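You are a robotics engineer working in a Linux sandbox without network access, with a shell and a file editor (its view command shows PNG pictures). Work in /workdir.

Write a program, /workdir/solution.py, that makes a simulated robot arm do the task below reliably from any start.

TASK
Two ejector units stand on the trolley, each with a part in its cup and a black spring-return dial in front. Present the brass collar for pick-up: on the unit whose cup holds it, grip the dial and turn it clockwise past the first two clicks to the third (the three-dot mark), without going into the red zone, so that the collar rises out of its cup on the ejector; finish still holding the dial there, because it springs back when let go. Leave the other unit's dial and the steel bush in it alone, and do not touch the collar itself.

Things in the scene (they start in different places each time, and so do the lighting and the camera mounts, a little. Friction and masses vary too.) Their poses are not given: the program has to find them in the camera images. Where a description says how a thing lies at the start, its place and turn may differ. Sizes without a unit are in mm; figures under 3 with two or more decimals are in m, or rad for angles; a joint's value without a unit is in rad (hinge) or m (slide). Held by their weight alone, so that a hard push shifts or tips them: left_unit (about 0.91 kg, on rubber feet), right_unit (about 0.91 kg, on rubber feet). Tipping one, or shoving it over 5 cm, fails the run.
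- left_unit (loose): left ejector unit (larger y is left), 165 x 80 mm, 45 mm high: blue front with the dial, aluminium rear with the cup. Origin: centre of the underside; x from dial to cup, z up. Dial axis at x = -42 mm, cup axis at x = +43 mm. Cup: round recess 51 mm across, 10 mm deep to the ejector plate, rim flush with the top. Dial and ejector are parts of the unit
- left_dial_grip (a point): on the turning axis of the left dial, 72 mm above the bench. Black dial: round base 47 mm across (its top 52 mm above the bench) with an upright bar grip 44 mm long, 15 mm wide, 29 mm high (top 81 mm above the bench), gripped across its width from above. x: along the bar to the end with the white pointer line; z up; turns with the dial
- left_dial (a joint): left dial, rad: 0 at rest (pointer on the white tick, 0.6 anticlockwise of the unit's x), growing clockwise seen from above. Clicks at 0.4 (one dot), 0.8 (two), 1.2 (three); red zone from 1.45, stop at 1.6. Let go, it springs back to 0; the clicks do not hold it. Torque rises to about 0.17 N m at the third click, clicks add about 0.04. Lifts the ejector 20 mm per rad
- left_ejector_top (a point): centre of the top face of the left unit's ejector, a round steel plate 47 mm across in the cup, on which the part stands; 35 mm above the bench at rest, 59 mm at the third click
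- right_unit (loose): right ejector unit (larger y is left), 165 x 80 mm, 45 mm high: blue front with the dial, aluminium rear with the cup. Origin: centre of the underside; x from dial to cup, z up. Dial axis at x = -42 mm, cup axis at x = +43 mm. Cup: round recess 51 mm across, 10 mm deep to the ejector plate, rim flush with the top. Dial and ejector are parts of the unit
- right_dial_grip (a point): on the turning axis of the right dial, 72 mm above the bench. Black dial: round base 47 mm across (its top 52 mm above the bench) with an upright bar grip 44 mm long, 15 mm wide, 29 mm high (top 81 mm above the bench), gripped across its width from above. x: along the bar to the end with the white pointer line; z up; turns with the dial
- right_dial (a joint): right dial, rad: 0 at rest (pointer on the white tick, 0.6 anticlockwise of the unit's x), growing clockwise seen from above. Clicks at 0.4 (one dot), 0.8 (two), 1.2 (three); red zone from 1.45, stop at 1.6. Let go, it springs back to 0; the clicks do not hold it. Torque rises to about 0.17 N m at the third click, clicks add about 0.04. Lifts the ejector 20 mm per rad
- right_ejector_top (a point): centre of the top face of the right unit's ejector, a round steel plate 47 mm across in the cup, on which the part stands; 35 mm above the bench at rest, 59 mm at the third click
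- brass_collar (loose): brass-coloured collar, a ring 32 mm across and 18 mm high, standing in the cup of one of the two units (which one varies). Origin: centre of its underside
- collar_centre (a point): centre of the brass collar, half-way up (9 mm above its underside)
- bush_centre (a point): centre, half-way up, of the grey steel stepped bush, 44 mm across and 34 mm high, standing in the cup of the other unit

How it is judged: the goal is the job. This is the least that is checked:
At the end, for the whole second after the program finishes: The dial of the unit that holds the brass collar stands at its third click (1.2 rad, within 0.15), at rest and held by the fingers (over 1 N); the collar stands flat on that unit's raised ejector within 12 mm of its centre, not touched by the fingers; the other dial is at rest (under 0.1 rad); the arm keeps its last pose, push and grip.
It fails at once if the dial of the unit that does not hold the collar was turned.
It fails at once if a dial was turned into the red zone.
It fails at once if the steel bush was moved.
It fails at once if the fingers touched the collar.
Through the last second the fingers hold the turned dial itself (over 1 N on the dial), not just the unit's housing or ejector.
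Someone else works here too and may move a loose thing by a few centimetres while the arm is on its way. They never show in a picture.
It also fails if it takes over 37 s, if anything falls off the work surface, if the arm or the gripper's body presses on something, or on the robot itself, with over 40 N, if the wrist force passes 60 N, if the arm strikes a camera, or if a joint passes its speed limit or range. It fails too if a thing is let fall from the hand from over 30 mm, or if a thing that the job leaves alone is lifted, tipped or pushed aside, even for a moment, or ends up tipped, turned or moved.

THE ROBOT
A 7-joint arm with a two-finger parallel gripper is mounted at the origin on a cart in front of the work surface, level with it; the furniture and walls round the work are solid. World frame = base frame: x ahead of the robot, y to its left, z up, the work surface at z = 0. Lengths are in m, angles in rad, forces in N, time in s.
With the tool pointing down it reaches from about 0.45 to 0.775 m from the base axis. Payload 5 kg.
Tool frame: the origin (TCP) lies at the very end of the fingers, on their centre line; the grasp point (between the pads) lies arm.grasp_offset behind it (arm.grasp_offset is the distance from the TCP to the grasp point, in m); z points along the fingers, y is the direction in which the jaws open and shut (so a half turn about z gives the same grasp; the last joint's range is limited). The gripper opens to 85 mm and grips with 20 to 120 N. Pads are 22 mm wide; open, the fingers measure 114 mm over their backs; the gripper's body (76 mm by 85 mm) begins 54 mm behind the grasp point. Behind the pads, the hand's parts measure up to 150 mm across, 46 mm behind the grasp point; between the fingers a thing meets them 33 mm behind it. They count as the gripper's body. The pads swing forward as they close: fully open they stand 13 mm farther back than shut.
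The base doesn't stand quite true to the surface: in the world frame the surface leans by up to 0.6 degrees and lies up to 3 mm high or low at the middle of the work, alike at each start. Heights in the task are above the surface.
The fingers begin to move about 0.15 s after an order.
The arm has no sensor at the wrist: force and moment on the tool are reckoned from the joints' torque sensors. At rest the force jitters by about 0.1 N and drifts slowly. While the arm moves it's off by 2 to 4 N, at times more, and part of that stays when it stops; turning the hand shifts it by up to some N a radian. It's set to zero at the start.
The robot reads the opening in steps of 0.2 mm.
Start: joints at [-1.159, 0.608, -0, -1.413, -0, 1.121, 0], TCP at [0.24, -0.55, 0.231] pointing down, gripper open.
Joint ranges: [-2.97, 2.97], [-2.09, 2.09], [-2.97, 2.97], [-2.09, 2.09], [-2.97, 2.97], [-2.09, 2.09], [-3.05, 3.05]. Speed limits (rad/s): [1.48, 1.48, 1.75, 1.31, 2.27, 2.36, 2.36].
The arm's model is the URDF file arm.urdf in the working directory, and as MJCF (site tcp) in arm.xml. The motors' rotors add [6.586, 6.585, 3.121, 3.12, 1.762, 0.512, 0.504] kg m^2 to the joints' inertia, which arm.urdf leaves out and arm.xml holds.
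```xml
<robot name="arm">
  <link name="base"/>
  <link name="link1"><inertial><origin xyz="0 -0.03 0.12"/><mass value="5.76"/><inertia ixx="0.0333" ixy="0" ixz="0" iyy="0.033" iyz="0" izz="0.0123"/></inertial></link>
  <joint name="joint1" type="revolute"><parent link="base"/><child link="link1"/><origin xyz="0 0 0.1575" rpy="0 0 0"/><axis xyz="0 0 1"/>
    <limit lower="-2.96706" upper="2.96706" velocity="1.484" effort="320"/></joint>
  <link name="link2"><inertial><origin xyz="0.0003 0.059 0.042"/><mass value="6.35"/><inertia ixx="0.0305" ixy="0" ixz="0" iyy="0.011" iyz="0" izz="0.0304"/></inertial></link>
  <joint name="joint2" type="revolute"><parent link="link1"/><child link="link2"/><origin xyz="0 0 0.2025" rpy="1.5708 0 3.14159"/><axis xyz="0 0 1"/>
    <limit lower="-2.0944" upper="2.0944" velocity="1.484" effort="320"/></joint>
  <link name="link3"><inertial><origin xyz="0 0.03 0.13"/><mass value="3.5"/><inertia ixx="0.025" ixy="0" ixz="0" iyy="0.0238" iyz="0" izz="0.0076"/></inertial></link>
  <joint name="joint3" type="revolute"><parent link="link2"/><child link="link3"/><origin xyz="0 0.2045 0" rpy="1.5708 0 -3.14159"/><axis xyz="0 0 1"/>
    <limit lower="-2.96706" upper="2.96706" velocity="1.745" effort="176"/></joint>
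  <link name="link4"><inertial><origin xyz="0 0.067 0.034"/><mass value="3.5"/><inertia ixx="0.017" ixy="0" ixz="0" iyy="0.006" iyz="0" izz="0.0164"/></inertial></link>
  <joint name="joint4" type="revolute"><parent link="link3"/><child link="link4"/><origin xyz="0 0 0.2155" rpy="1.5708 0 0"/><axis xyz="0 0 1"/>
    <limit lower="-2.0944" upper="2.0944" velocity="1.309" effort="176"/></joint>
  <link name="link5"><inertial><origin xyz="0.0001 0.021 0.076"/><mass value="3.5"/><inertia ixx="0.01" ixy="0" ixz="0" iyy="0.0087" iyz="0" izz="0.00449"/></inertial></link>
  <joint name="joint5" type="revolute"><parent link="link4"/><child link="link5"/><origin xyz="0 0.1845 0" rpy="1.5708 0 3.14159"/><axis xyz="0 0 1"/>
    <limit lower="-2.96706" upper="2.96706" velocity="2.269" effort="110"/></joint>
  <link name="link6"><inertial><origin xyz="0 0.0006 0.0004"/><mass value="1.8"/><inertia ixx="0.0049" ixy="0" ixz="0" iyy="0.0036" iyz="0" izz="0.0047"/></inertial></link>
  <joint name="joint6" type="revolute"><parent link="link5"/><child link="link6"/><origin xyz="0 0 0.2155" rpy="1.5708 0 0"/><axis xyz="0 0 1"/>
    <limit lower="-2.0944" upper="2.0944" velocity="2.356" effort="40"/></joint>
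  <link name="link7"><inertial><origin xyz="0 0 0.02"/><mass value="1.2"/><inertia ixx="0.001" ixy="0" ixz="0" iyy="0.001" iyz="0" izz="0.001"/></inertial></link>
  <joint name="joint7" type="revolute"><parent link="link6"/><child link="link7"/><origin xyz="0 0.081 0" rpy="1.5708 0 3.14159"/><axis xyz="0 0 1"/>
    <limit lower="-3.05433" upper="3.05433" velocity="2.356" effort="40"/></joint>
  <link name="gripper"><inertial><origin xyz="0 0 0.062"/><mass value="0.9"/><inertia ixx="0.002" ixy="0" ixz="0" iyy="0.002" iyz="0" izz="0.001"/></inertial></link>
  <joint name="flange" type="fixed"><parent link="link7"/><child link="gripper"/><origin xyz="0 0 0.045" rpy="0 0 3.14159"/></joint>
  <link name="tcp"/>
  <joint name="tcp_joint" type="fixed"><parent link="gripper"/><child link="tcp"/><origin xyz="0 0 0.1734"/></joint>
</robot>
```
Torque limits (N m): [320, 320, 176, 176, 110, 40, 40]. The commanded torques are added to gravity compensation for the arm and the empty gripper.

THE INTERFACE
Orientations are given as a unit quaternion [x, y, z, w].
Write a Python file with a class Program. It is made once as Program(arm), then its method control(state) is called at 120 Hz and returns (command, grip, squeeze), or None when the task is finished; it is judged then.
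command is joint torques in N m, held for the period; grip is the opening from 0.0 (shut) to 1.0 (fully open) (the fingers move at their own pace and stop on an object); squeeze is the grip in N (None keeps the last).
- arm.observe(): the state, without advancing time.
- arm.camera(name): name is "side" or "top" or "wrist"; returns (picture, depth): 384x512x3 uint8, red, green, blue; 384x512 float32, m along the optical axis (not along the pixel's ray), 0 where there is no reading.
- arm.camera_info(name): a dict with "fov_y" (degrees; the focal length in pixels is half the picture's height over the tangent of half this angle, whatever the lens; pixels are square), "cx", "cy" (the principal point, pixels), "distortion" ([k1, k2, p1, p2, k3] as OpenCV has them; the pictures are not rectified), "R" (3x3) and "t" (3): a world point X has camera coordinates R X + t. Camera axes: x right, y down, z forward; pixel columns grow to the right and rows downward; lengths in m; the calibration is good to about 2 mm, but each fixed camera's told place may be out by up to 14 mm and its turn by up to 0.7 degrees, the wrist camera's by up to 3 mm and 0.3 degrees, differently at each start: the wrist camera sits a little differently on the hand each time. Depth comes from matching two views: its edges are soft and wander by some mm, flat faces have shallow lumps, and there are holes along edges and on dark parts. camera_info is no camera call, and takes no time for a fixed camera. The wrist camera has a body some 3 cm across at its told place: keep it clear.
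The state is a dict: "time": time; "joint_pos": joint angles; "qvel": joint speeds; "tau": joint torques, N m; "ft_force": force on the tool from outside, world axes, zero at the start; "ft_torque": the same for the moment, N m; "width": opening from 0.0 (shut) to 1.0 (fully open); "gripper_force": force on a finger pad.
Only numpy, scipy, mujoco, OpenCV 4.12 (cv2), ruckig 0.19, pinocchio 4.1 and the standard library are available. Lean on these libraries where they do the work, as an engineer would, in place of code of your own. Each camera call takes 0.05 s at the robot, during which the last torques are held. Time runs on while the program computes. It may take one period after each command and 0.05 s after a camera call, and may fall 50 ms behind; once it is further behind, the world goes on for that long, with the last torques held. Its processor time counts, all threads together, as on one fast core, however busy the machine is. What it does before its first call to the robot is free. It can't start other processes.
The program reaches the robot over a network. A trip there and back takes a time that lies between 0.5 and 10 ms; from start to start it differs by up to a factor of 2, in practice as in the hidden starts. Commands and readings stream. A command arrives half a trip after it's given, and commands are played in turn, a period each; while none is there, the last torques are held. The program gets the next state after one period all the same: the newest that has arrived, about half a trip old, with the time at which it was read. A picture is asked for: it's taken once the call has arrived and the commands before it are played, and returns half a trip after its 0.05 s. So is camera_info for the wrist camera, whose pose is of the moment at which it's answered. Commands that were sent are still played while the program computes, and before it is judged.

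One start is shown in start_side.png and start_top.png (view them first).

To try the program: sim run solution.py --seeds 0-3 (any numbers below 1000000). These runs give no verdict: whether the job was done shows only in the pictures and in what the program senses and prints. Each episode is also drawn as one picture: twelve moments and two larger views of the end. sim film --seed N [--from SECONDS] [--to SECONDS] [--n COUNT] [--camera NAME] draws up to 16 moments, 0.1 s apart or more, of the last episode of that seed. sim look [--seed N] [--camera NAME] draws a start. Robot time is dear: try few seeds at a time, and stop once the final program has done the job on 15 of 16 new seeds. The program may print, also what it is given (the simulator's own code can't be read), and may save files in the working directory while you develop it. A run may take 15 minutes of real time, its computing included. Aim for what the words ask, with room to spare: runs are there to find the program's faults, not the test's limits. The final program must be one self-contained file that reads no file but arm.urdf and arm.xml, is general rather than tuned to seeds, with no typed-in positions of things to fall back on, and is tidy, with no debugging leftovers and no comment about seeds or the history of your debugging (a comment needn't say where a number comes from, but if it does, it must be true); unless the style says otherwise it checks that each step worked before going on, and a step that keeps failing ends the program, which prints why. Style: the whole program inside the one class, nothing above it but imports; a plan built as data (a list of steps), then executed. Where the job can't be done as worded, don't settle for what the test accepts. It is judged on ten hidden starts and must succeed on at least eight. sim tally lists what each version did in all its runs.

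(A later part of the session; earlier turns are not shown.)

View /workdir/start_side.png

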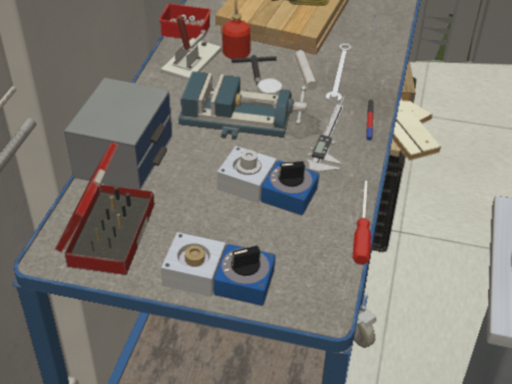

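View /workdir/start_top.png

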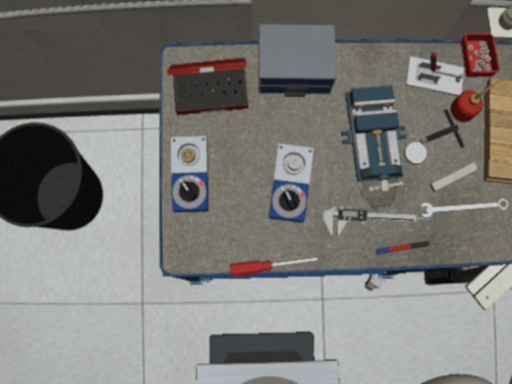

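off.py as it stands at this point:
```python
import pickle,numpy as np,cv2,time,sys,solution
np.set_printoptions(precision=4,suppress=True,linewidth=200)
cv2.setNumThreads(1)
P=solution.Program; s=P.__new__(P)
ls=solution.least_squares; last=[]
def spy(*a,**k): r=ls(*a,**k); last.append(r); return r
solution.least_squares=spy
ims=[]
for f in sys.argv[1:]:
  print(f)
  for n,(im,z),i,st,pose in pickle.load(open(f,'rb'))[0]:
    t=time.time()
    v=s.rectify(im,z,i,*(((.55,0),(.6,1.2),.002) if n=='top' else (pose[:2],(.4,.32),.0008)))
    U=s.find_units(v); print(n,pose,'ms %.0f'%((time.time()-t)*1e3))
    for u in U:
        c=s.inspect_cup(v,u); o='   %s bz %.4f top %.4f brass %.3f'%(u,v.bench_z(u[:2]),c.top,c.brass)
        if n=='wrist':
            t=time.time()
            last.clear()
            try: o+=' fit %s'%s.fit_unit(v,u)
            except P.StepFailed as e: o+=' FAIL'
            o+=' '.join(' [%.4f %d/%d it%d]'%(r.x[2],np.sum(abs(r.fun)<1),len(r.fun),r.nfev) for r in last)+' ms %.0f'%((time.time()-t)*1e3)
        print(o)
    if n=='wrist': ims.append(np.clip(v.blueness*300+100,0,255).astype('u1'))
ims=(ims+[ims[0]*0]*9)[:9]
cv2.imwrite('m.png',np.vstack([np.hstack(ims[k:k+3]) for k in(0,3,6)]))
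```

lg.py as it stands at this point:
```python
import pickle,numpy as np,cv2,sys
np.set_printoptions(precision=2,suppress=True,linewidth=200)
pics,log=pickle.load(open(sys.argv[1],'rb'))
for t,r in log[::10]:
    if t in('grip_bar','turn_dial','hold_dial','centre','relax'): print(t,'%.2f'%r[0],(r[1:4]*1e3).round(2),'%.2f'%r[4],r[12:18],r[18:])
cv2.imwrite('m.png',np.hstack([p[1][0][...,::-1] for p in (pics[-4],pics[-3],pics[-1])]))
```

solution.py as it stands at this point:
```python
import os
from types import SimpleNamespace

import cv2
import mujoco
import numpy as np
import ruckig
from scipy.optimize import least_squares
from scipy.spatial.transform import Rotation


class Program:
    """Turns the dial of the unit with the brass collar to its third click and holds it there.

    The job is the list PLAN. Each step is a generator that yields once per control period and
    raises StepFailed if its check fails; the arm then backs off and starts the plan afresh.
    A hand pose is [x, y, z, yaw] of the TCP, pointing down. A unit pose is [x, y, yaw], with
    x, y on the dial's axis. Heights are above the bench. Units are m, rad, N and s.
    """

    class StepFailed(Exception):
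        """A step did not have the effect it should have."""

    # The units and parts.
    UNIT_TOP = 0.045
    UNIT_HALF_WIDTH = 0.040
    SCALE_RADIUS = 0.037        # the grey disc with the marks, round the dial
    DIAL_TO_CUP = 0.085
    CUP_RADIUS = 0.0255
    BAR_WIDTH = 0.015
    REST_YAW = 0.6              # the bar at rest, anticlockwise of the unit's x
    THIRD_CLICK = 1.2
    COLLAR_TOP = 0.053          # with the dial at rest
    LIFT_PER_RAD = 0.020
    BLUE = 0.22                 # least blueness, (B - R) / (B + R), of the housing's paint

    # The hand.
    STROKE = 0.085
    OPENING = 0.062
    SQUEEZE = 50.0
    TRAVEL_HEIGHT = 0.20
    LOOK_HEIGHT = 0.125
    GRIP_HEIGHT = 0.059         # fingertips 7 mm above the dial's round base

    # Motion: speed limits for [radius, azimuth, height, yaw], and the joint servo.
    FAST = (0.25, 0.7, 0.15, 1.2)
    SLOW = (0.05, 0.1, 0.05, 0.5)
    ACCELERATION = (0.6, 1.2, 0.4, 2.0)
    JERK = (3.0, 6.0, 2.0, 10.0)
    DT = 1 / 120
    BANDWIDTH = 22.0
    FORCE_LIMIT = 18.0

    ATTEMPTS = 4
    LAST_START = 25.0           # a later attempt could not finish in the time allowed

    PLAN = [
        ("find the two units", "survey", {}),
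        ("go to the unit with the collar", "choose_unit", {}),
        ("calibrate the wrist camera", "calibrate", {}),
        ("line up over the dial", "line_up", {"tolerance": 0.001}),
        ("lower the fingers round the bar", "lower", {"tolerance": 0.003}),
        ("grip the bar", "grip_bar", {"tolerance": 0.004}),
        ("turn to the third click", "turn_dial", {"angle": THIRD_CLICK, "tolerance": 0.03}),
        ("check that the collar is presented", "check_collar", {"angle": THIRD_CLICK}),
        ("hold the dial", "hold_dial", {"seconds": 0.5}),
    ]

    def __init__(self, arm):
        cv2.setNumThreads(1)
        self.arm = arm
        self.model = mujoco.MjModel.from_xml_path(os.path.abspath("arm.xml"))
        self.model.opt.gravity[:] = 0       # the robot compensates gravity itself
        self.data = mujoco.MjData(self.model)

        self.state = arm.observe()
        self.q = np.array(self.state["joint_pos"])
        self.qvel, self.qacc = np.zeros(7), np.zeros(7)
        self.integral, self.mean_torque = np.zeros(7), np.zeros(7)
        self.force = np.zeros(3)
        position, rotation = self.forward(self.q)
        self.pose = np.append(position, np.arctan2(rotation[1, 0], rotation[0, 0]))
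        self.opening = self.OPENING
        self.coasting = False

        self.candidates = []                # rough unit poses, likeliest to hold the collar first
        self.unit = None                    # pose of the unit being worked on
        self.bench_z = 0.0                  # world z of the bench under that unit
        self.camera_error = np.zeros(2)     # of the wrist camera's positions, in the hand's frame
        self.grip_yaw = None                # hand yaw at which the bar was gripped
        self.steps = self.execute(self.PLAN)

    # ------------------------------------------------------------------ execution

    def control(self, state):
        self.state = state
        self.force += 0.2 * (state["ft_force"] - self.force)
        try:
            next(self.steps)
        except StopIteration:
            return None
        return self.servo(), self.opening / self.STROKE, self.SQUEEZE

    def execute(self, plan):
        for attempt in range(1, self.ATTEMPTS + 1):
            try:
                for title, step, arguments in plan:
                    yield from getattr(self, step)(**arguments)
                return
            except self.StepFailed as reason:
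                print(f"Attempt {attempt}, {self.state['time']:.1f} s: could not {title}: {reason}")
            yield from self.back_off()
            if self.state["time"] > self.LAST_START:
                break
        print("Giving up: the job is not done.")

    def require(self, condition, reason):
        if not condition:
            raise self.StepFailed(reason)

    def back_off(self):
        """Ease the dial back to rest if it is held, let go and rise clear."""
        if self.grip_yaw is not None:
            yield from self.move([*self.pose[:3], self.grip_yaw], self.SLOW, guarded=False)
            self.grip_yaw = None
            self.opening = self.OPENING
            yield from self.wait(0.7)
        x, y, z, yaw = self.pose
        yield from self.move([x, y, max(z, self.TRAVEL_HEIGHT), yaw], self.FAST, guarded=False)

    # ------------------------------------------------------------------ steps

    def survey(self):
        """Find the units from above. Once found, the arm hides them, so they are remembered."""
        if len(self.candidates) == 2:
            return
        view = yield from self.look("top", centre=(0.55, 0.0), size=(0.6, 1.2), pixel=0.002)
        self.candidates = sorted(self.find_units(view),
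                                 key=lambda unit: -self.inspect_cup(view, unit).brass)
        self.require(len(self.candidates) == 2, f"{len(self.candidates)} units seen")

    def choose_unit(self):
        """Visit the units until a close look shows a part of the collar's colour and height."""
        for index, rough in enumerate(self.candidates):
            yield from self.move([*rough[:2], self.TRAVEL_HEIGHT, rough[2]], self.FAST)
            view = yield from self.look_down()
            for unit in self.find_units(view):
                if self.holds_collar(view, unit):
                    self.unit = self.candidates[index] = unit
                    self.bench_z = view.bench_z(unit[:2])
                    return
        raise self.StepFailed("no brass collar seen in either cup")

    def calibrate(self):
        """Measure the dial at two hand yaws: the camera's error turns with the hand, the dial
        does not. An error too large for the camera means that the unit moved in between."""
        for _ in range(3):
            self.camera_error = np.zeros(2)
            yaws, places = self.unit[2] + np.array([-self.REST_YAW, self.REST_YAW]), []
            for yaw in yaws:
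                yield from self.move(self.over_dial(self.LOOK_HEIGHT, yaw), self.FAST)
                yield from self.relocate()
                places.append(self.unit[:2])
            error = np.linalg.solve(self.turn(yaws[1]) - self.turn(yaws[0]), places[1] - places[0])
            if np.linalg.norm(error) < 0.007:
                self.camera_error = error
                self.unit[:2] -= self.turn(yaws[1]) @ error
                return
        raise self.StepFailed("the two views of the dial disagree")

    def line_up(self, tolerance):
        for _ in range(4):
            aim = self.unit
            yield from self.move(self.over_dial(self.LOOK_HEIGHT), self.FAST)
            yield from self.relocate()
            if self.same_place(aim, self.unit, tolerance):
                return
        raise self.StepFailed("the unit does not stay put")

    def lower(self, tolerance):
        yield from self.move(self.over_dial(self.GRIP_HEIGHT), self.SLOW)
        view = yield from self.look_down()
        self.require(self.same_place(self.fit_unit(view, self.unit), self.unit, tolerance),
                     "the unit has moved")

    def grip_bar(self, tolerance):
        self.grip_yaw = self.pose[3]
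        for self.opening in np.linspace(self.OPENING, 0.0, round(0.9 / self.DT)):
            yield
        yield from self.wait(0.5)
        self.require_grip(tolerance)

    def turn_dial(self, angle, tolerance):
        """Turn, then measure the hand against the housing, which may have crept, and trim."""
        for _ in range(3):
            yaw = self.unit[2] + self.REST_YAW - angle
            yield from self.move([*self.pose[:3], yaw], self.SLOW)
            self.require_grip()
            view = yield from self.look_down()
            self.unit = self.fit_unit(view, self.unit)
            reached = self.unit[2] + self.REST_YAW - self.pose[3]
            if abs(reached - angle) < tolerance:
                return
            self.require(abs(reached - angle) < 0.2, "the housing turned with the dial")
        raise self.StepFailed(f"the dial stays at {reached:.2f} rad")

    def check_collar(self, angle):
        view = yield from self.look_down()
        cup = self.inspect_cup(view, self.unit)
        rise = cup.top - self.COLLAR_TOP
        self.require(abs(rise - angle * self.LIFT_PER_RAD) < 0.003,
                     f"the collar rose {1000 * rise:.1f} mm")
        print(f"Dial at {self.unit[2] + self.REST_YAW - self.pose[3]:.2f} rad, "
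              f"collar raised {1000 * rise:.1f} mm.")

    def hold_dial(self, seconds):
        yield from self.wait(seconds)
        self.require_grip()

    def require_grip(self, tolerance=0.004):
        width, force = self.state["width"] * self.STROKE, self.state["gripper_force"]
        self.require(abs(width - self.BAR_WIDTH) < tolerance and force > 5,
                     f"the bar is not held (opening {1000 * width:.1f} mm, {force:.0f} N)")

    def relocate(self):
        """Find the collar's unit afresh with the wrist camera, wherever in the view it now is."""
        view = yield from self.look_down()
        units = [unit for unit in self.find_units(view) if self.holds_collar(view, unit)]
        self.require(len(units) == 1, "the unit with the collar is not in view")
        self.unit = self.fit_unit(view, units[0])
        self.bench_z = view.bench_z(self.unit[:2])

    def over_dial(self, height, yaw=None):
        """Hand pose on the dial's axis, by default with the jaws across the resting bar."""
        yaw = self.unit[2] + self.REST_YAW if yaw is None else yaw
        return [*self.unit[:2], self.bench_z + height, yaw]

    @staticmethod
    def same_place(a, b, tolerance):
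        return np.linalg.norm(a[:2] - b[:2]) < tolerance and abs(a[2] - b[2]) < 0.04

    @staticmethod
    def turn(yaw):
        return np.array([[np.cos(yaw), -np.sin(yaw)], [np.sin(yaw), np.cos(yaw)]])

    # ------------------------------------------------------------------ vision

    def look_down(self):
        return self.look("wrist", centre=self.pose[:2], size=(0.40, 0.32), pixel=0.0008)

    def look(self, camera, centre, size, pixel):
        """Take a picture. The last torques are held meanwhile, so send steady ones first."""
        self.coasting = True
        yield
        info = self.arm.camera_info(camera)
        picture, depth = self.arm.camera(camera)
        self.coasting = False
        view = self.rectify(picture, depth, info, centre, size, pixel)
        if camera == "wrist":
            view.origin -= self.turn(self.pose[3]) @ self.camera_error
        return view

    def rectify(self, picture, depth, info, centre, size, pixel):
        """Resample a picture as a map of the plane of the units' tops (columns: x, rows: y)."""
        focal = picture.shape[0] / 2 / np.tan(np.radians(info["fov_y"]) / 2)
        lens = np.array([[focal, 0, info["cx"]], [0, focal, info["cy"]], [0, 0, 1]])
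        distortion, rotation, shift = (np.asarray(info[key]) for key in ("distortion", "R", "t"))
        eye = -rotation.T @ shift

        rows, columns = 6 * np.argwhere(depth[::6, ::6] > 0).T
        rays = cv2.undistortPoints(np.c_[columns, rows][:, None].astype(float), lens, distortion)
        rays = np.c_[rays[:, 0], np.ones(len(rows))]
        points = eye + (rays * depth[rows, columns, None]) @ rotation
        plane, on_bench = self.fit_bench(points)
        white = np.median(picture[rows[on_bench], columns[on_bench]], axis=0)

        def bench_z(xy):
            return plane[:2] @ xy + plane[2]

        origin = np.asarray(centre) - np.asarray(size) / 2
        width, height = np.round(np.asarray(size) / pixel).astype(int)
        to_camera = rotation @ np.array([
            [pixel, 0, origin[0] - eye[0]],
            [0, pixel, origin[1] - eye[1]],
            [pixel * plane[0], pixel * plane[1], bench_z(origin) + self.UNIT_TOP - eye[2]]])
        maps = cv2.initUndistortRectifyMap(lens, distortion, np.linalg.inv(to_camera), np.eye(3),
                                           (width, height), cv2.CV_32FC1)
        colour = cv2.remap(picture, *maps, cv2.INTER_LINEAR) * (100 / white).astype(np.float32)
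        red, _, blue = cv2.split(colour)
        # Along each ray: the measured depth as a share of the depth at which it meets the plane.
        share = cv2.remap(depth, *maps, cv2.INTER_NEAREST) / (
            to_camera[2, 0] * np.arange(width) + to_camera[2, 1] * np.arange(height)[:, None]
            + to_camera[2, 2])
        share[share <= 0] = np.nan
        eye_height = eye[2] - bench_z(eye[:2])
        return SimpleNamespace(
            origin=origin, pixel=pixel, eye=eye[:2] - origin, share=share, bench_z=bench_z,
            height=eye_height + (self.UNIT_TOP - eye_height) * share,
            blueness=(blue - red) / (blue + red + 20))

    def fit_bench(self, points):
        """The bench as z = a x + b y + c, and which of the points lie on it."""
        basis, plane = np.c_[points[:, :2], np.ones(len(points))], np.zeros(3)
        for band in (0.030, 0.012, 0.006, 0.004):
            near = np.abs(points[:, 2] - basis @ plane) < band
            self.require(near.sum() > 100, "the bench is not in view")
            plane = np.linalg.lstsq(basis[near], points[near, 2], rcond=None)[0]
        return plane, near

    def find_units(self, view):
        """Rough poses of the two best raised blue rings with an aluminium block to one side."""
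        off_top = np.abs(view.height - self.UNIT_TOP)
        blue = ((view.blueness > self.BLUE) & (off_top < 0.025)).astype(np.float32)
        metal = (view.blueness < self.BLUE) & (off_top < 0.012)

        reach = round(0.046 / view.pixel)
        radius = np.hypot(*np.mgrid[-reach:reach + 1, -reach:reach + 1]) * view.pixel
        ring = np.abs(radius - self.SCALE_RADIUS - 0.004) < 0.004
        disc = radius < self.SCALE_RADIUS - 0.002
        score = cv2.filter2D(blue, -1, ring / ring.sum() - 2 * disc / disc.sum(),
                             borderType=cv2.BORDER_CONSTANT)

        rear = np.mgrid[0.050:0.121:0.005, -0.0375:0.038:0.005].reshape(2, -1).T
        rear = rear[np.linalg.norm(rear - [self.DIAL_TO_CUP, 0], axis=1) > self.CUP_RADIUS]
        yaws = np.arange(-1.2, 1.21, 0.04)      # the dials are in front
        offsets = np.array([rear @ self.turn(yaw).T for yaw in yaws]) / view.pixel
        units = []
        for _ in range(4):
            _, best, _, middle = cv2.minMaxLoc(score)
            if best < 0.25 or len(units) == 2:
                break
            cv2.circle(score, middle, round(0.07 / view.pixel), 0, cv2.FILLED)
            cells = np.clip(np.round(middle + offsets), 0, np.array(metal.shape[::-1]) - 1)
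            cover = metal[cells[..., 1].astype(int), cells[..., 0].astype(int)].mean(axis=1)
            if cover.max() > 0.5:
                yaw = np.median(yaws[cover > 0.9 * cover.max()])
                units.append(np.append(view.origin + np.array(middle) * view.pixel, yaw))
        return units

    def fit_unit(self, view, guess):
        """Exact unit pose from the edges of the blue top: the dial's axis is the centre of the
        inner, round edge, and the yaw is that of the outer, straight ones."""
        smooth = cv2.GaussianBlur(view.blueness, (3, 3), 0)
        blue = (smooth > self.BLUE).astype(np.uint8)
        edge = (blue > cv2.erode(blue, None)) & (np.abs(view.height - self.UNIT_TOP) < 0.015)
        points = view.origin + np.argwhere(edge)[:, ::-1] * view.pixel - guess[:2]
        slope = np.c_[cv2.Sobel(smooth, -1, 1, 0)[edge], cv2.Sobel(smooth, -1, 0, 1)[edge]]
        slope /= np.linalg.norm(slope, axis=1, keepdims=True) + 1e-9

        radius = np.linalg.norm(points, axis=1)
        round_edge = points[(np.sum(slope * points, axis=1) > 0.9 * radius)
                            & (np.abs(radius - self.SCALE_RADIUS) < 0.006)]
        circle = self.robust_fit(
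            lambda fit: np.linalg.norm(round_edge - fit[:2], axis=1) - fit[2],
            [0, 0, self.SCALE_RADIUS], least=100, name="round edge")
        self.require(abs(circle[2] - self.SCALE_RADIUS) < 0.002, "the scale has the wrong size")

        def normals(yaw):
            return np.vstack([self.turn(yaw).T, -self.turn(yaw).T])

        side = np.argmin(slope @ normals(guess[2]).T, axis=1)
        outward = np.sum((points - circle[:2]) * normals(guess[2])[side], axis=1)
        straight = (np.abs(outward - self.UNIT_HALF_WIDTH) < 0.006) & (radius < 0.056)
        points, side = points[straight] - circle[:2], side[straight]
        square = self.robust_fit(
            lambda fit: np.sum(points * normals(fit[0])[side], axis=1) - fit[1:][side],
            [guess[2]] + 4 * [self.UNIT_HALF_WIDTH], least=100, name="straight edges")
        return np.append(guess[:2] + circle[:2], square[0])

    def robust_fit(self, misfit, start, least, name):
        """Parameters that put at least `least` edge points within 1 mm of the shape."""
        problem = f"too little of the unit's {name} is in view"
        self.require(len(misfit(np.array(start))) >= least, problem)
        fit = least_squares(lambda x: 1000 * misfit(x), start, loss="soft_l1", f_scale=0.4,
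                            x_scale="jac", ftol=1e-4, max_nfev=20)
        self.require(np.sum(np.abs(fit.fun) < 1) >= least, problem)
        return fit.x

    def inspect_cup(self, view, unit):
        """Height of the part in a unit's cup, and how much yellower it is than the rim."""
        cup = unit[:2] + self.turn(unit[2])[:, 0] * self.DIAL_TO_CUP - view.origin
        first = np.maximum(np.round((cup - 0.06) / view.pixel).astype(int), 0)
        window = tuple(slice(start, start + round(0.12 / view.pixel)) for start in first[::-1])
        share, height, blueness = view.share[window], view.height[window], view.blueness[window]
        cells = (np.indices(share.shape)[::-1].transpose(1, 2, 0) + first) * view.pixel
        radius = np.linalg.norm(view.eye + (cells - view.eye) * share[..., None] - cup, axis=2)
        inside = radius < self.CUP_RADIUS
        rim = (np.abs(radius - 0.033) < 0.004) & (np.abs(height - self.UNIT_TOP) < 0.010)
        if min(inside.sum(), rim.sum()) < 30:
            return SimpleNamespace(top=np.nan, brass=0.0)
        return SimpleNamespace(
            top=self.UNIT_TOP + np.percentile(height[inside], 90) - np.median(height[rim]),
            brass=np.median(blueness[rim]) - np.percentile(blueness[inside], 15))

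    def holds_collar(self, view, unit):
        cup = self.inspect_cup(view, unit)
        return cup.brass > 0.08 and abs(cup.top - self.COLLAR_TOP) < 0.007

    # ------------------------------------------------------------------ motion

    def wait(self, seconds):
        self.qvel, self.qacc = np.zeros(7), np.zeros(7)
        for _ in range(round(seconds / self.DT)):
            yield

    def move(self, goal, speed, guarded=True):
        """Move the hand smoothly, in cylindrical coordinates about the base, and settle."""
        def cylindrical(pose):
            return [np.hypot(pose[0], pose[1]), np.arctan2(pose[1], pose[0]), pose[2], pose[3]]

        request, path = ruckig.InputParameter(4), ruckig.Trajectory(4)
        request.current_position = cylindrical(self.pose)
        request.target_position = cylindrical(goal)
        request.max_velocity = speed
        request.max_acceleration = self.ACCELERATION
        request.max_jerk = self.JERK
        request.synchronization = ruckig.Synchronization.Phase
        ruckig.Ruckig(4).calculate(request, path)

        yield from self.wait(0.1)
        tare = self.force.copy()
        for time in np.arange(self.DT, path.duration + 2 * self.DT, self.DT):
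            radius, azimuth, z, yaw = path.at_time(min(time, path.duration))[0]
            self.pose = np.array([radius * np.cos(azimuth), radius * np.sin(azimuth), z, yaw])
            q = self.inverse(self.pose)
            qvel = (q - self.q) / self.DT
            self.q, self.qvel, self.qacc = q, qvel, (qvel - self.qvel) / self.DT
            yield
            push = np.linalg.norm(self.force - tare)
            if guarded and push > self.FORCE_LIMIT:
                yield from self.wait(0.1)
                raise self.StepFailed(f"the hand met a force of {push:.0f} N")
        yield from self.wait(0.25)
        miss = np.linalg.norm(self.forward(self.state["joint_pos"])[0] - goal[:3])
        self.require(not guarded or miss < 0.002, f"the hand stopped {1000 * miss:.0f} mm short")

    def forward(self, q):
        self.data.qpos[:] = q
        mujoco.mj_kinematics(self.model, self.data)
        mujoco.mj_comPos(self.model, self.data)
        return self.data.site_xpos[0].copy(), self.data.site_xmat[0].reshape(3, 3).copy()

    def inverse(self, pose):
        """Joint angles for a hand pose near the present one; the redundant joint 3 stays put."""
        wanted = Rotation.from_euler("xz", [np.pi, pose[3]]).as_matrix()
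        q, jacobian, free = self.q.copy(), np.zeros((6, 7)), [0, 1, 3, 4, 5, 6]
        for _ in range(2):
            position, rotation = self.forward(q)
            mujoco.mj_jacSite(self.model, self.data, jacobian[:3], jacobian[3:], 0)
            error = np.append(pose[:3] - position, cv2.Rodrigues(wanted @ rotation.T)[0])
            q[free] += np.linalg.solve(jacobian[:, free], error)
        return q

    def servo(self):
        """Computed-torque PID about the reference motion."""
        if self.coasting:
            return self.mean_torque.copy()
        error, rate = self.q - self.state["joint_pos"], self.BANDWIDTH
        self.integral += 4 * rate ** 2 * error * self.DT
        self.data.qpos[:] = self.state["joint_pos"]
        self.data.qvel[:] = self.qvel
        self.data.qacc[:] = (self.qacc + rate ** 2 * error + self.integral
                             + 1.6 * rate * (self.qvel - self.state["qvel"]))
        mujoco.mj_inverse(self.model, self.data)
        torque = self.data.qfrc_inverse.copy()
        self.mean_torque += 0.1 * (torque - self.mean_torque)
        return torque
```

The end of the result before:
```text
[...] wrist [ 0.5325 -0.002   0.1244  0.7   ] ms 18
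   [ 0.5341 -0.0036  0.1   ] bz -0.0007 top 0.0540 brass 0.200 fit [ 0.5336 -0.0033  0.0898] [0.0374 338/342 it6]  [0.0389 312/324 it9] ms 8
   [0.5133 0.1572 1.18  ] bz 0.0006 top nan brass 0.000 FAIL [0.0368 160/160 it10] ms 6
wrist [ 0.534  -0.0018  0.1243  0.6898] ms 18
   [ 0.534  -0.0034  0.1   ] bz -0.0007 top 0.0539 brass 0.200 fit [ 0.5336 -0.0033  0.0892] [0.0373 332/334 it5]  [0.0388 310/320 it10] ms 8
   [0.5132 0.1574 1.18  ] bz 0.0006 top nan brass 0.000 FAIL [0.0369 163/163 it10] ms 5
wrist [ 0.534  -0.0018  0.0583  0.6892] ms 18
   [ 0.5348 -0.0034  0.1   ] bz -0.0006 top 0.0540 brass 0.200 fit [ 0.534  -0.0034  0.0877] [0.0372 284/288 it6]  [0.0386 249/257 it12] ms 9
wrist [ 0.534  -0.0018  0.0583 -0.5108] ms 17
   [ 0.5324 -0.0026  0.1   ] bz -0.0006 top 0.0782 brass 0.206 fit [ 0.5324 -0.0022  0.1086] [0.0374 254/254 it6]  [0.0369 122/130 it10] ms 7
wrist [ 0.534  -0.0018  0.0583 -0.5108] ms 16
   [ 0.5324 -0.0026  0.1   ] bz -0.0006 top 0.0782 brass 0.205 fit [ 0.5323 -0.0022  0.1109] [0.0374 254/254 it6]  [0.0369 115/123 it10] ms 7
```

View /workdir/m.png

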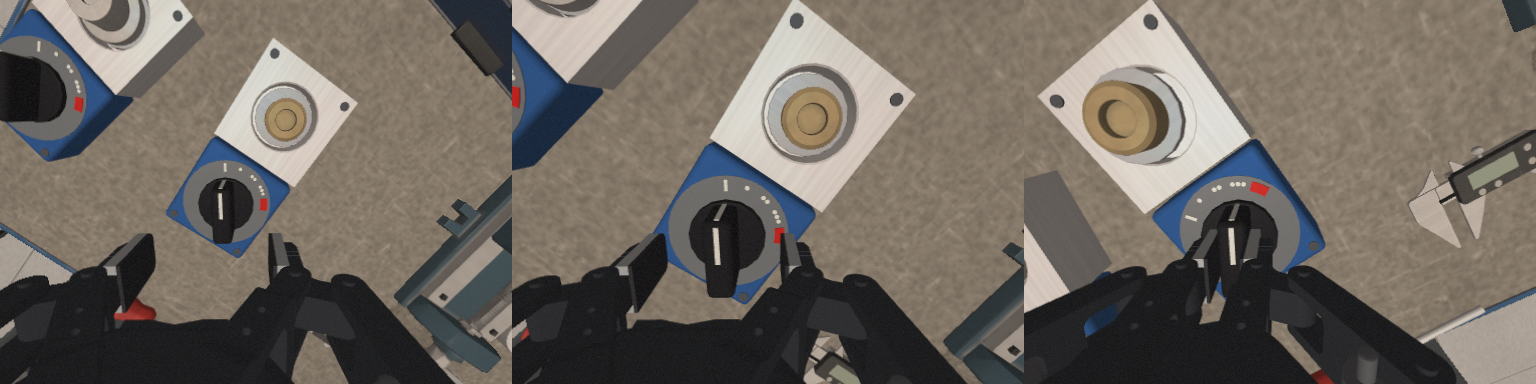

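```bash
cd /workdir; cat > ed.py <<'E'
s=open('solution.py').read()
def rep(a,b,n=1):
    global s
    assert s.count(a)==n,(a,s.count(a)); s=s.replace(a,b)
rep("SQUEEZE = 50.0\n","SQUEEZE = 40.0\n    PRESS = 5.0                 # downward push on the held dial, which steadies the unit\n")
rep("    FORCE_LIMIT = 18.0\n","    YIELD_RATE = 0.0005         # m/s by which the hand gives way per N of excess push\n")
rep("        self.steps = self.execute","""        self.free_force = 0.0               # vertical force reading just before that
        self.upward = np.zeros(7)           # joint motion that raises the hand, per m
        self.give = 0.0                     # how far the hand has given way upward
        self.steps = self.execute""")
rep("""            return None
        return self.servo()""","""            return None
        self.give_way()
        return self.servo()""")
rep("self.SLOW, guarded=False)","self.SLOW, max_force=None)")
rep("self.FAST, guarded=False)","self.FAST, max_force=None)")
rep("self.over_dial(self.GRIP_HEIGHT), self.SLOW)","self.over_dial(self.GRIP_HEIGHT), self.SLOW, max_force=12.0)")
rep("""    def grip_bar(self, tolerance):
        self.grip_yaw = self.pose[3]
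""","""    def grip_bar(self):
        self.grip_yaw, self.free_force = self.pose[3], self.force[2]
        self.upward = (self.inverse(self.pose + [0, 0, 0.001, 0]) - self.q) / 0.001
""")
rep("self.require_grip(tolerance)","self.require_grip()")
rep('"grip_bar", {"tolerance": 0.004}','"grip_bar", {}')
rep("def require_grip(self, tolerance=0.004)","def require_grip(self)")
rep("self.BAR_WIDTH) < tolerance and","self.BAR_WIDTH) < 0.004 and")
rep('"tolerance": 0.03}','"tolerance": 0.04}')
rep('least=100, name="straight edges"','least=50, name="straight edges"')
rep("""guarded=True):
        \"\"\"Move the hand smoothly, in cylindrical coordinates about the base, and settle.\"\"\"""","""max_force=28.0):
        \"\"\"Move the hand smoothly, in cylindrical coordinates about the base, and settle.
        With max_force=None (for getting clear) the move is made unchecked.\"\"\"""")
rep("if guarded and push > self.FORCE_LIMIT:\n                yield from self.wait(0.1)\n","if max_force and push > max_force:\n")
rep("""        miss = np.linalg.norm(self.forward(self.state["joint_pos"])[0] - goal[:3])
        self.require(not guarded or miss < 0.002, f"the hand stopped {1000 * miss:.0f} mm short")
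""","""        miss = np.linalg.norm(self.forward(self.state["joint_pos"])[0] - goal[:3]) - self.give
        self.require(not max_force or miss < 0.002, f"the hand stopped {1000 * miss:.0f} mm short")

    def give_way(self):
        \"\"\"The pads swing forward as they squeeze; rise with them so that the push stays light.\"\"\"
        excess = self.force[2] - self.free_force - self.PRESS if self.grip_yaw is not None else -2
        self.give = np.clip(self.give + self.YIELD_RATE * excess * self.DT, 0.0, 0.004)
""")
rep('error, rate = self.q - self.state["joint_pos"], self.BANDWIDTH\n','rate = self.BANDWIDTH\n        error = self.q + self.give * self.upward - self.state["joint_pos"]\n')
rep("""        excess = self.force[2] - self.free_force - self.PRESS if self.grip_yaw is not None else -2
        self.give = np.clip(self.give + self.YIELD_RATE * excess * self.DT, 0.0, 0.004)""","""        push = 0.0 if self.grip_yaw is None else self.force[2] - self.free_force
        self.give = np.clip(self.give + self.YIELD_RATE * (push - self.PRESS) * self.DT, 0, 0.004)""")
rep('os.path.abspath("arm.xml")','"arm.xml"'); rep("import os\n","")
open('solution.py','w').write(s)
t=open('tail.txt').read().replace("import pickle","import pickle,os").replace("'F',s.force","'give %.2f'%(s.give*1e3),'F',s.force")
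open('tail.txt','w').write(t)
E
python ed.py; cat solution.py tail.txt > dbg.py; sim run dbg.py --seeds 3-6
```

```text
seed 3: ran (16.02 s)
  peaks (forces smoothed over 0.04 s; joint_speed as a share of its limit): {'wrist_N': 8.12, 'joint_speed': 0.51}
  printed:
     0.01 survey None cam [0. 0.] bz 0.0000 give 0.00 F [-0.  0. -0.] w 85.0 gf 0
     2.77 choose_unit [ 0.4576 -0.0188 -0.14  ] cam [0. 0.] bz -0.0002 give 0.00 F [-1.4 -2.2 -3.1] w 62.1 gf 0
     6.74 calibrate [ 0.4566 -0.0182 -0.1394] cam [ 0.7 -0.3] bz -0.0003 give 0.00 F [-1.9 -0.2  0.1] w 62.1 gf 0
     7.37 line_up [ 0.4565 -0.0182 -0.1397] cam [ 0.7 -0.3] bz -0.0002 give 0.00 F [-2.3 -2.4 -0.6] w 62.1 gf 0
     9.43 lower [ 0.4565 -0.0182 -0.1397] cam [ 0.7 -0.3] bz -0.0002 give 0.00 F [-3.4 -0.5 -1.3] w 62.1 gf 0
    10.89 grip_bar [ 0.4565 -0.0182 -0.1397] cam [ 0.7 -0.3] bz -0.0002 give 0.10 F [-5.7  1.2  4.7] w 14.0 gf 40
    14.11 turn_dial [ 0.4565 -0.0179 -0.1313] cam [ 0.7 -0.3] bz -0.0002 give 0.45 F [-2.3  2.3  3.5] w 14.0 gf 39
    Dial at 1.21 rad, collar raised 25.0 mm.
    14.18 check_collar [ 0.4565 -0.0179 -0.1313] cam [ 0.7 -0.3] bz -0.0002 give 0.45 F [-2.3  2.4  3.6] w 14.0 gf 39
    14.72 hold_dial [ 0.4565 -0.0179 -0.1313] cam [ 0.7 -0.3] bz -0.0002 give 0.33 F [-2.8  3.1  3.2] w 14.0 gf 39
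    /workdir/dev/r_cbab.pkl
seed 4: ran (16.5 s)
  peaks (forces smoothed over 0.04 s; joint_speed as a share of its limit): {'wrist_N': 10.35, 'joint_speed': 0.51}
  printed:
     0.01 survey None cam [0. 0.] bz 0.0000 give 0.00 F [-0.  0.  0.] w 85.0 gf 0
     3.12 choose_unit [ 0.5416  0.0896 -0.18  ] cam [0. 0.] bz -0.0033 give 0.00 F [ 4.8 -1.4  0.5] w 62.1 gf 0
     7.09 calibrate [ 0.5404  0.0897 -0.1692] cam [ 0.9 -0.3] bz -0.0032 give 0.00 F [ 8.9 -1.   1.2] w 62.1 gf 0
     7.84 line_up [ 0.5404  0.0897 -0.1683] cam [ 0.9 -0.3] bz -0.0033 give 0.00 F [ 7.2  0.1 -1.6] w 62.1 gf 0
     9.91 lower [ 0.5404  0.0897 -0.1683] cam [ 0.9 -0.3] bz -0.0033 give 0.00 F [ 7.8 -1.2  1.2] w 62.1 gf 0
    11.36 grip_bar [ 0.5404  0.0897 -0.1683] cam [ 0.9 -0.3] bz -0.0033 give 0.08 F [4.5 2.5 7.3] w 14.2 gf 40
    14.57 turn_dial [ 0.5403  0.0899 -0.1672] cam [ 0.9 -0.3] bz -0.0033 give 0.33 F [1.7 3.5 6.3] w 14.2 gf 40
    Dial at 1.20 rad, collar raised 25.2 mm.
    14.64 check_collar [ 0.5403  0.0899 -0.1672] cam [ 0.9 -0.3] bz -0.0033 give 0.33 F [1.7 3.5 6.3] w 14.2 gf 40
    15.20 hold_dial [ 0.5403  0.0899 -0.1672] cam [ 0.9 -0.3] bz -0.0033 give 0.33 F [2.5 2.7 6.1] w 14.2 gf 40
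    /workdir/dev/r_38ba.pkl
seed 5: ran (15.88 s)
  peaks (forces smoothed over 0.04 s; joint_speed as a share of its limit): {'wrist_N': 11.7, 'joint_speed': 0.51}
  printed:
     0.01 survey None cam [0. 0.] bz 0.0000 give 0.00 F [-0. -0. -0.] w 85.0 gf 0
     2.55 choose_unit [ 0.4468 -0.1024 -0.18  ] cam [0. 0.] bz -0.0047 give 0.00 F [-1.7 -3.   0.7] w 62.1 gf 0
     6.50 calibrate [ 0.4442 -0.1007 -0.1882] cam [ 2.5 -1. ] bz -0.0045 give 0.00 F [ 0.  -4.3  0.3] w 62.1 gf 0
     7.22 line_up [ 0.4442 -0.1007 -0.1881] cam [ 2.5 -1. ] bz -0.0045 give 0.00 F [-1.5 -5.1 -0.9] w 62.1 gf 0
     9.28 lower [ 0.4442 -0.1007 -0.1881] cam [ 2.5 -1. ] bz -0.0045 give 0.00 F [-0.5 -5.   1.3] w 62.1 gf 0
    10.74 grip_bar [ 0.4442 -0.1007 -0.1881] cam [ 2.5 -1. ] bz -0.0045 give 0.05 F [-1.3 -3.2  7.2] w 14.2 gf 40
    13.96 turn_dial [ 0.444  -0.1003 -0.1839] cam [ 2.5 -1. ] bz -0.0045 give 0.19 F [-0.7  0.4  6.5] w 14.2 gf 40
    Dial at 1.20 rad, collar raised 25.2 mm.
    14.03 check_collar [ 0.444  -0.1003 -0.1839] cam [ 2.5 -1. ] bz -0.0045 give 0.19 F [-0.7  0.4  6.6] w 14.2 gf 40
    14.58 hold_dial [ 0.444  -0.1003 -0.1839] cam [ 2.5 -1. ] bz -0.0045 give 0.17 F [-0.8  0.7  6.1] w 14.2 gf 40
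    /workdir/dev/r_3315.pkl
seed 6: ran (15.97 s)
  peaks (forces smoothed over 0.04 s; joint_speed as a share of its limit): {'wrist_N': 10.47, 'joint_speed': 0.51}
  printed:
     0.01 survey None cam [0. 0.] bz 0.0000 give 0.00 F [ 0. -0.  0.] w 85.0 gf 0
     2.60 choose_unit [ 0.5116 -0.0936 -0.08  ] cam [0. 0.] bz 0.0008 give 0.00 F [-5.5 -1.6 -0.3] w 62.1 gf 0
     6.55 calibrate [ 0.5114 -0.0927 -0.0692] cam [ 0.4 -1.2] bz 0.0007 give 0.00 F [-6.6 -2.4  1. ] w 62.1 gf 0
     7.30 line_up [ 0.5114 -0.0926 -0.0701] cam [ 0.4 -1.2] bz 0.0007 give 0.00 F [-7.1 -2.8  1. ] w 62.1 gf 0
     9.37 lower [ 0.5114 -0.0926 -0.0701] cam [ 0.4 -1.2] bz 0.0007 give 0.00 F [-5.9 -2.5  0.6] w 62.1 gf 0
    10.82 grip_bar [ 0.5114 -0.0926 -0.0701] cam [ 0.4 -1.2] bz 0.0007 give 0.14 F [-9.7 -1.7  6.5] w 14.0 gf 39
    14.05 turn_dial [ 0.5113 -0.0923 -0.0646] cam [ 0.4 -1.2] bz 0.0007 give 0.24 F [-3.4  0.9  5.2] w 14.0 gf 40
    Dial at 1.21 rad, collar raised 24.7 mm.
    14.11 check_collar [ 0.5113 -0.0923 -0.0646] cam [ 0.4 -1.2] bz 0.0007 give 0.24 F [-3.4  0.9  5.2] w 14.0 gf 40
    14.67 hold_dial [ 0.5113 -0.0923 -0.0646] cam [ 0.4 -1.2] bz 0.0007 give 0.19 F [-3.5  1.7  5.9] w 14.0 gf 40
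    /workdir/dev/r_9ee1.pkl
seed 3 drawn, picture: /workdir/pics/film_9_3.png
seed 4 drawn, picture: /workdir/pics/film_9_4.png
seed 5 drawn, picture: /workdir/pics/film_9_5.png
seed 6 drawn, picture: /workdir/pics/film_9_6.png
4 run
```

```bash
cd /workdir; cat > ed.py <<'E'
s=open('solution.py').read()
def rep(a,b,n=1):
    global s
    assert s.count(a)==n,(a,s.count(a)); s=s.replace(a,b)
a=s.index('    def calibrate'); b=s.index('    def line_up')
s=s[:a]+'''    def calibrate(self):
        """Measure the dial at two hand yaws: the camera's error turns with the hand, the dial
        does not. The first view is repeated last to show that the unit stayed where it was."""
        self.camera_error = np.zeros(2)
        for _ in range(3):
            start, end = self.unit[2] + self.REST_YAW, self.unit[2] - self.REST_YAW
            seen = []
            for yaw in (start, end, start):
                yield from self.move(self.over_dial(self.LOOK_HEIGHT, yaw), self.FAST)
                yield from self.relocate()
                seen.append(self.unit)
            error = np.linalg.solve(self.turn(start) - self.turn(end), seen[2][:2] - seen[1][:2])
            if self.same_place(seen[0], seen[2], 0.002) and np.linalg.norm(error) < 0.007:
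                self.camera_error = error
                self.unit[:2] -= self.turn(start) @ error
                return
        raise self.StepFailed("the views of the dial disagree")

'''+s[b:]
rep("LAST_START = 25.0 ","LAST_START = 21.0 ")
rep("cup.brass > 0.08","cup.brass > 0.10")
rep("""                     "the unit has moved")
""","""                     "the unit has moved")
        self.collar_rest = self.inspect_cup(view, self.unit).top
""")
rep("""        cup = self.inspect_cup(view, self.unit)
        rise = cup.top - self.COLLAR_TOP
""","""        rise = self.inspect_cup(view, self.unit).top - self.collar_rest
""")
rep("LIFT_PER_RAD) < 0.003","LIFT_PER_RAD) < 0.002")
rep("        self.grip_yaw = None                # hand","        self.collar_rest = None             # measured height of the collar's top before turning\n        self.grip_yaw = None                # hand")
rep("FAST = (0.25, 0.7, 0.15, 1.2)","FAST = (0.25, 0.7, 0.15, 1.4)")
rep("ACCELERATION = (0.6, 1.2, 0.4, 2.0)","ACCELERATION = (0.6, 1.2, 0.4, 4.0)")
rep("JERK = (3.0, 6.0, 2.0, 10.0)","JERK = (3.0, 6.0, 2.0, 20.0)")
open('solution.py','w').write(s)
E
python ed.py
for f in dev/r_*.pkl; do python off.py $f | awk '/^top/{t=1;next} /^wrist/{if(t)t++;} t==1||(t==2&&!/^wrist/){print} {if(/top 0.07[6-9]/)l=$0} END{print "  last",l}'; echo; done
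cat > inj.txt <<'E'

Dbg=Program
class Program(Dbg):
    n=0;m=0
    def survey(s):
        first=not s.candidates
        yield from super().survey()
        if first and MODE==0: s.candidates.reverse()
    def lower(s,**k):
        s.n+=1
        if s.n==1 and MODE==0:
            s.unit[:2]+=s.turn(s.unit[2]+.6)@[0,.032]
            yield from s.move(s.over_dial(s.LOOK_HEIGHT),s.FAST)
        yield from super().lower(**k)
    def check_collar(s,**k):
        s.m+=1
        s.require(not(s.m==1 and MODE==1),'injected')
        yield from super().check_collar(**k)
E
for m in 0 1; do (cat solution.py tail.txt inj.txt; echo "MODE=$m") > inj$m.py; sim run inj$m.py --seeds $((7+m)); done
```

```text
   [ 0.524 -0.1   -0.16 ] bz 0.0109 top 0.0508 brass 0.254
   [ 0.484  0.068 -0.18 ] bz 0.0119 top 0.0676 brass 0.061
   [ 0.5128 -0.1048 -0.18  ] bz -0.0018 top 0.0538 brass 0.212 fit [ 0.5129 -0.1044 -0.1804] [0.0376 338/338 it6]  [0.0382 321/335 it10] ms 10
  last    [ 0.5128 -0.1036 -0.18  ] bz -0.0021 top 0.0781 brass 0.241 fit [ 0.5128 -0.103  -0.1672] [0.0377 256/256 it6]  [0.0367 133/140 it10] ms 7

   [ 0.522  0.166 -0.24 ] bz 0.0040 top 0.0687 brass 0.049
   [ 0.54  -0.002  0.06 ] bz 0.0033 top 0.0552 brass 0.249
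   [ 0.5328 -0.0028  0.1   ] bz -0.0007 top 0.0540 brass 0.190 fit [ 0.5327 -0.0024  0.0953] [0.0374 366/366 it6]  [0.0383 324/331 it9] ms 9
  last    [ 0.5324 -0.0026  0.1   ] bz -0.0006 top 0.0782 brass 0.205 fit [ 0.5323 -0.0022  0.1109] [0.0374 254/254 it6]  [0.0369 115/123 it10] ms 7

   [ 0.534  0.124 -0.12 ] bz -0.0093 top 0.0686 brass 0.053
   [ 0.442 -0.1   -0.2  ] bz -0.0109 top 0.0534 brass 0.256
   [ 0.4468 -0.1024 -0.18  ] bz -0.0047 top 0.0541 brass 0.201 fit [ 0.4464 -0.1022 -0.1825] [0.0380 356/356 it7]  [0.0383 347/358 it7] ms 9
  last    [ 0.4458 -0.1031 -0.18  ] bz -0.0043 top 0.0782 brass 0.233 fit [ 0.445  -0.1027 -0.182 ] [0.0381 242/242 it7]  [0.0372 160/178 it10] ms 8

   [ 0.532  0.096 -0.18 ] bz -0.0116 top 0.0524 brass 0.234
   [ 0.472 -0.024 -0.14 ] bz -0.0125 top 0.0692 brass 0.029
   [ 0.5416  0.0896 -0.18  ] bz -0.0033 top 0.0539 brass 0.181 fit [ 0.5411  0.0894 -0.1642] [0.0378 357/357 it7]  [0.0382 330/338 it7] ms 10
   [ 0.4824 -0.0304 -0.2   ] bz -0.0043 top 0.0705 brass 0.059 fit [ 0.4825 -0.0306 -0.1315] [0.0377 283/287 it6]  [0.0413 264/276 it11] ms 8
  last    [ 0.5412  0.0889 -0.18  ] bz -0.0033 top 0.0781 brass 0.218 fit [ 0.5407  0.0891 -0.1666] [0.0379 243/243 it6]  [0.0369 241/255 it10] ms 9

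   [ 0.454  0.082 -0.06 ] bz -0.0015 top 0.0696 brass 0.035
   [ 0.51  -0.096 -0.1  ] bz -0.0007 top 0.0541 brass 0.222
   [ 0.5116 -0.0936 -0.08  ] bz 0.0008 top 0.0538 brass 0.201 fit [ 0.5115 -0.0936 -0.0631] [0.0376 353/353 it6]  [0.0379 297/309 it10] ms 10
  last    [ 0.5114 -0.0934 -0.06  ] bz 0.0005 top 0.0777 brass 0.217 fit [ 0.5109 -0.0934 -0.0661] [0.0377 257/257 it6]  [0.0369 132/141 it10] ms 7

   [ 0.454  0.15  -0.02 ] bz 0.0046 top 0.0686 brass 0.064
   [ 0.456 -0.03  -0.14 ] bz 0.0056 top 0.0538 brass 0.240
   [ 0.4576 -0.0188 -0.14  ] bz -0.0002 top 0.0538 brass 0.211 fit [ 0.4571 -0.0184 -0.1336] [0.0374 355/355 it6]  [0.0380 317/321 it10] ms 9
  last    [ 0.4573 -0.019  -0.14  ] bz -0.0003 top 0.0779 brass 0.230 fit [ 0.4568 -0.0186 -0.1311] [0.0375 255/255 it6]  [0.0368 114/120 it10] ms 8

   [ 0.466 -0.07  -0.02 ] bz -0.0100 top 0.0691 brass 0.058
   [0.492 0.064 0.18 ] bz -0.0083 top 0.0546 brass 0.253
   [0.5016 0.048  0.18  ] bz -0.0002 top 0.0537 brass 0.174 fit [0.5011 0.0481 0.1831] [0.0376 358/358 it6]  [0.0382 317/325 it9] ms 10
   [ 0.4752 -0.0832 -0.12  ] bz -0.0011 top 0.0702 brass 0.054 fit [ 0.4752 -0.0834 -0.0461] [0.0373 228/228 it4]  [0.0410 168/180 it18] ms 10
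  last    [0.5022 0.0478 0.18  ] bz -0.0005 top 0.0781 brass 0.216 fit [0.5024 0.0479 0.1907] [0.0375 252/252 it6]  [0.0369 158/167 it10] ms 9

seed 7: ran (32.52 s)
  peaks (forces smoothed over 0.04 s; joint_speed as a share of its limit): {'wrist_N': 24.48, 'joint_speed': 0.59}
  printed:
     0.01 survey None cam [0. 0.] bz 0.0000 give 0.00 F [-0.  0.  0.] w 85.0 gf 0
     4.35 choose_unit [ 0.568  0.1   -0.12 ] cam [0. 0.] bz -0.0003 give 0.00 F [-2.2  0.3 -0.4] w 62.1 gf 0
     9.53 calibrate [ 0.568   0.0997 -0.111 ] cam [0.1 0.4] bz -0.0003 give 0.00 F [-5.1  1.1  0.7] w 62.1 gf 0
    10.21 line_up [ 0.5679  0.0997 -0.1111] cam [0.1 0.4] bz -0.0003 give 0.00 F [-3.7  1.3  1. ] w 62.1 gf 0
    Attempt 1, 12.6 s: could not lower the fingers round the bar: the hand met a force of 14 N
    14.40 survey [ 0.5529  0.128  -0.1111] cam [0.1 0.4] bz -0.0003 give 0.00 F [-3.5  0.2 -1.8] w 62.1 gf 0
    18.12 choose_unit [ 0.5679  0.0996 -0.1   ] cam [0.1 0.4] bz -0.0003 give 0.00 F [-3.5  1.  -0.1] w 62.1 gf 0
    23.31 calibrate [ 0.568   0.0997 -0.1099] cam [0.1 0.4] bz -0.0003 give 0.00 F [-4.6  0.1  1.2] w 62.1 gf 0
    23.99 line_up [ 0.568   0.0997 -0.1102] cam [0.1 0.4] bz -0.0003 give 0.00 F [-2.7  0.7 -0.6] w 62.1 gf 0
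    26.06 lower [ 0.568   0.0997 -0.1102] cam [0.1 0.4] bz -0.0003 give 0.00 F [-3.9  0.7  0.7] w 62.1 gf 0
    27.52 grip_bar [ 0.568   0.0997 -0.1102] cam [0.1 0.4] bz -0.0003 give 0.01 F [-5.7  2.   6.2] w 14.0 gf 40
    30.60 turn_dial [ 0.5681  0.1001 -0.101 ] cam [0.1 0.4] bz -0.0003 give 0.42 F [-2.7  3.9  5.3] w 14.0 gf 40
    Dial at 1.21 rad, collar raised 23.9 mm.
    30.67 check_collar [ 0.5681  0.1001 -0.101 ] cam [0.1 0.4] bz -0.0003 give 0.42 F [-2.8  3.9  5.3] w 14.0 gf 40
    31.23 hold_dial [ 0.5681  0.1001 -0.101 ] cam [0.1 0.4] bz -0.0003 give 0.27 F [-1.9  3.5  5.5] w 14.0 gf 40
    /workdir/dev/r_dbc9.pkl
seed 7 drawn, picture: /workdir/pics/film_10_7.png
1 run
seed 8: ran (36.35 s)
  peaks (forces smoothed over 0.04 s; joint_speed as a share of its limit): {'wrist_N': 13.36, 'joint_speed': 0.59}
  printed:
     0.01 survey None cam [0. 0.] bz 0.0000 give 0.00 F [-0. -0.  0.] w 85.0 gf 0
     2.55 choose_unit [ 0.5664 -0.1192 -0.06  ] cam [0. 0.] bz -0.0015 give 0.00 F [ 7.2  0.4 -1. ] w 62.1 gf 0
     7.73 calibrate [ 0.5665 -0.1191 -0.0563] cam [-0.2  0.5] bz -0.0014 give 0.00 F [8.3 2.  2. ] w 62.1 gf 0
     8.34 line_up [ 0.5665 -0.1191 -0.0561] cam [-0.2  0.5] bz -0.0014 give 0.00 F [8.2 1.4 1.3] w 62.1 gf 0
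    10.41 lower [ 0.5665 -0.1191 -0.0561] cam [-0.2  0.5] bz -0.0014 give 0.00 F [7.  2.8 0.9] w 62.1 gf 0
    11.86 grip_bar [ 0.5665 -0.1191 -0.0561] cam [-0.2  0.5] bz -0.0014 give 0.01 F [6.6 4.6 6.3] w 14.0 gf 40
    14.94 turn_dial [ 0.5665 -0.1188 -0.0439] cam [-0.2  0.5] bz -0.0014 give 0.10 F [2.7 2.3 5.4] w 14.0 gf 40
    Attempt 1, 14.9 s: could not check that the collar is presented: injected
    20.66 survey [ 0.5665 -0.1188 -0.0439] cam [-0.2  0.5] bz -0.0014 give 0.00 F [ 8.7  2.1 -1.7] w 62.1 gf 0
    22.03 choose_unit [ 0.5666 -0.1197 -0.06  ] cam [-0.2  0.5] bz -0.0014 give 0.00 F [ 5.2  0.2 -0.4] w 62.1 gf 0
    27.22 calibrate [ 0.5665 -0.1193 -0.056 ] cam [-0.2  0.5] bz -0.0014 give 0.00 F [8.1 3.7 0.6] w 62.1 gf 0
    27.82 line_up [ 0.5666 -0.1193 -0.0558] cam [-0.2  0.5] bz -0.0014 give 0.00 F [9.6 3.9 0.8] w 62.1 gf 0
    29.89 lower [ 0.5666 -0.1193 -0.0558] cam [-0.2  0.5] bz -0.0014 give 0.00 F [8.1 2.1 1.2] w 62.1 gf 0
    31.35 grip_bar [ 0.5666 -0.1193 -0.0558] cam [-0.2  0.5] bz -0.0014 give 0.00 F [6.6 4.  5.6] w 14.0 gf 40
    34.43 turn_dial [ 0.5665 -0.1188 -0.05  ] cam [-0.2  0.5] bz -0.0014 give 0.19 F [1.  2.7 6.4] w 14.0 gf 40
    Dial at 1.21 rad, collar raised 23.9 mm.
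    34.49 check_collar [ 0.5665 -0.1188 -0.05  ] cam [-0.2  0.5] bz -0.0014 give 0.19 F [1.  2.7 6.3] w 14.0 gf 40
    35.05 hold_dial [ 0.5665 -0.1188 -0.05  ] cam [-0.2  0.5] bz -0.0014 give 0.18 F [1.8 2.8 6.3] w 14.0 gf 40
    /workdir/dev/r_7ab3.pkl
seed 8 drawn, picture: /workdir/pics/film_11_8.png
1 run
```

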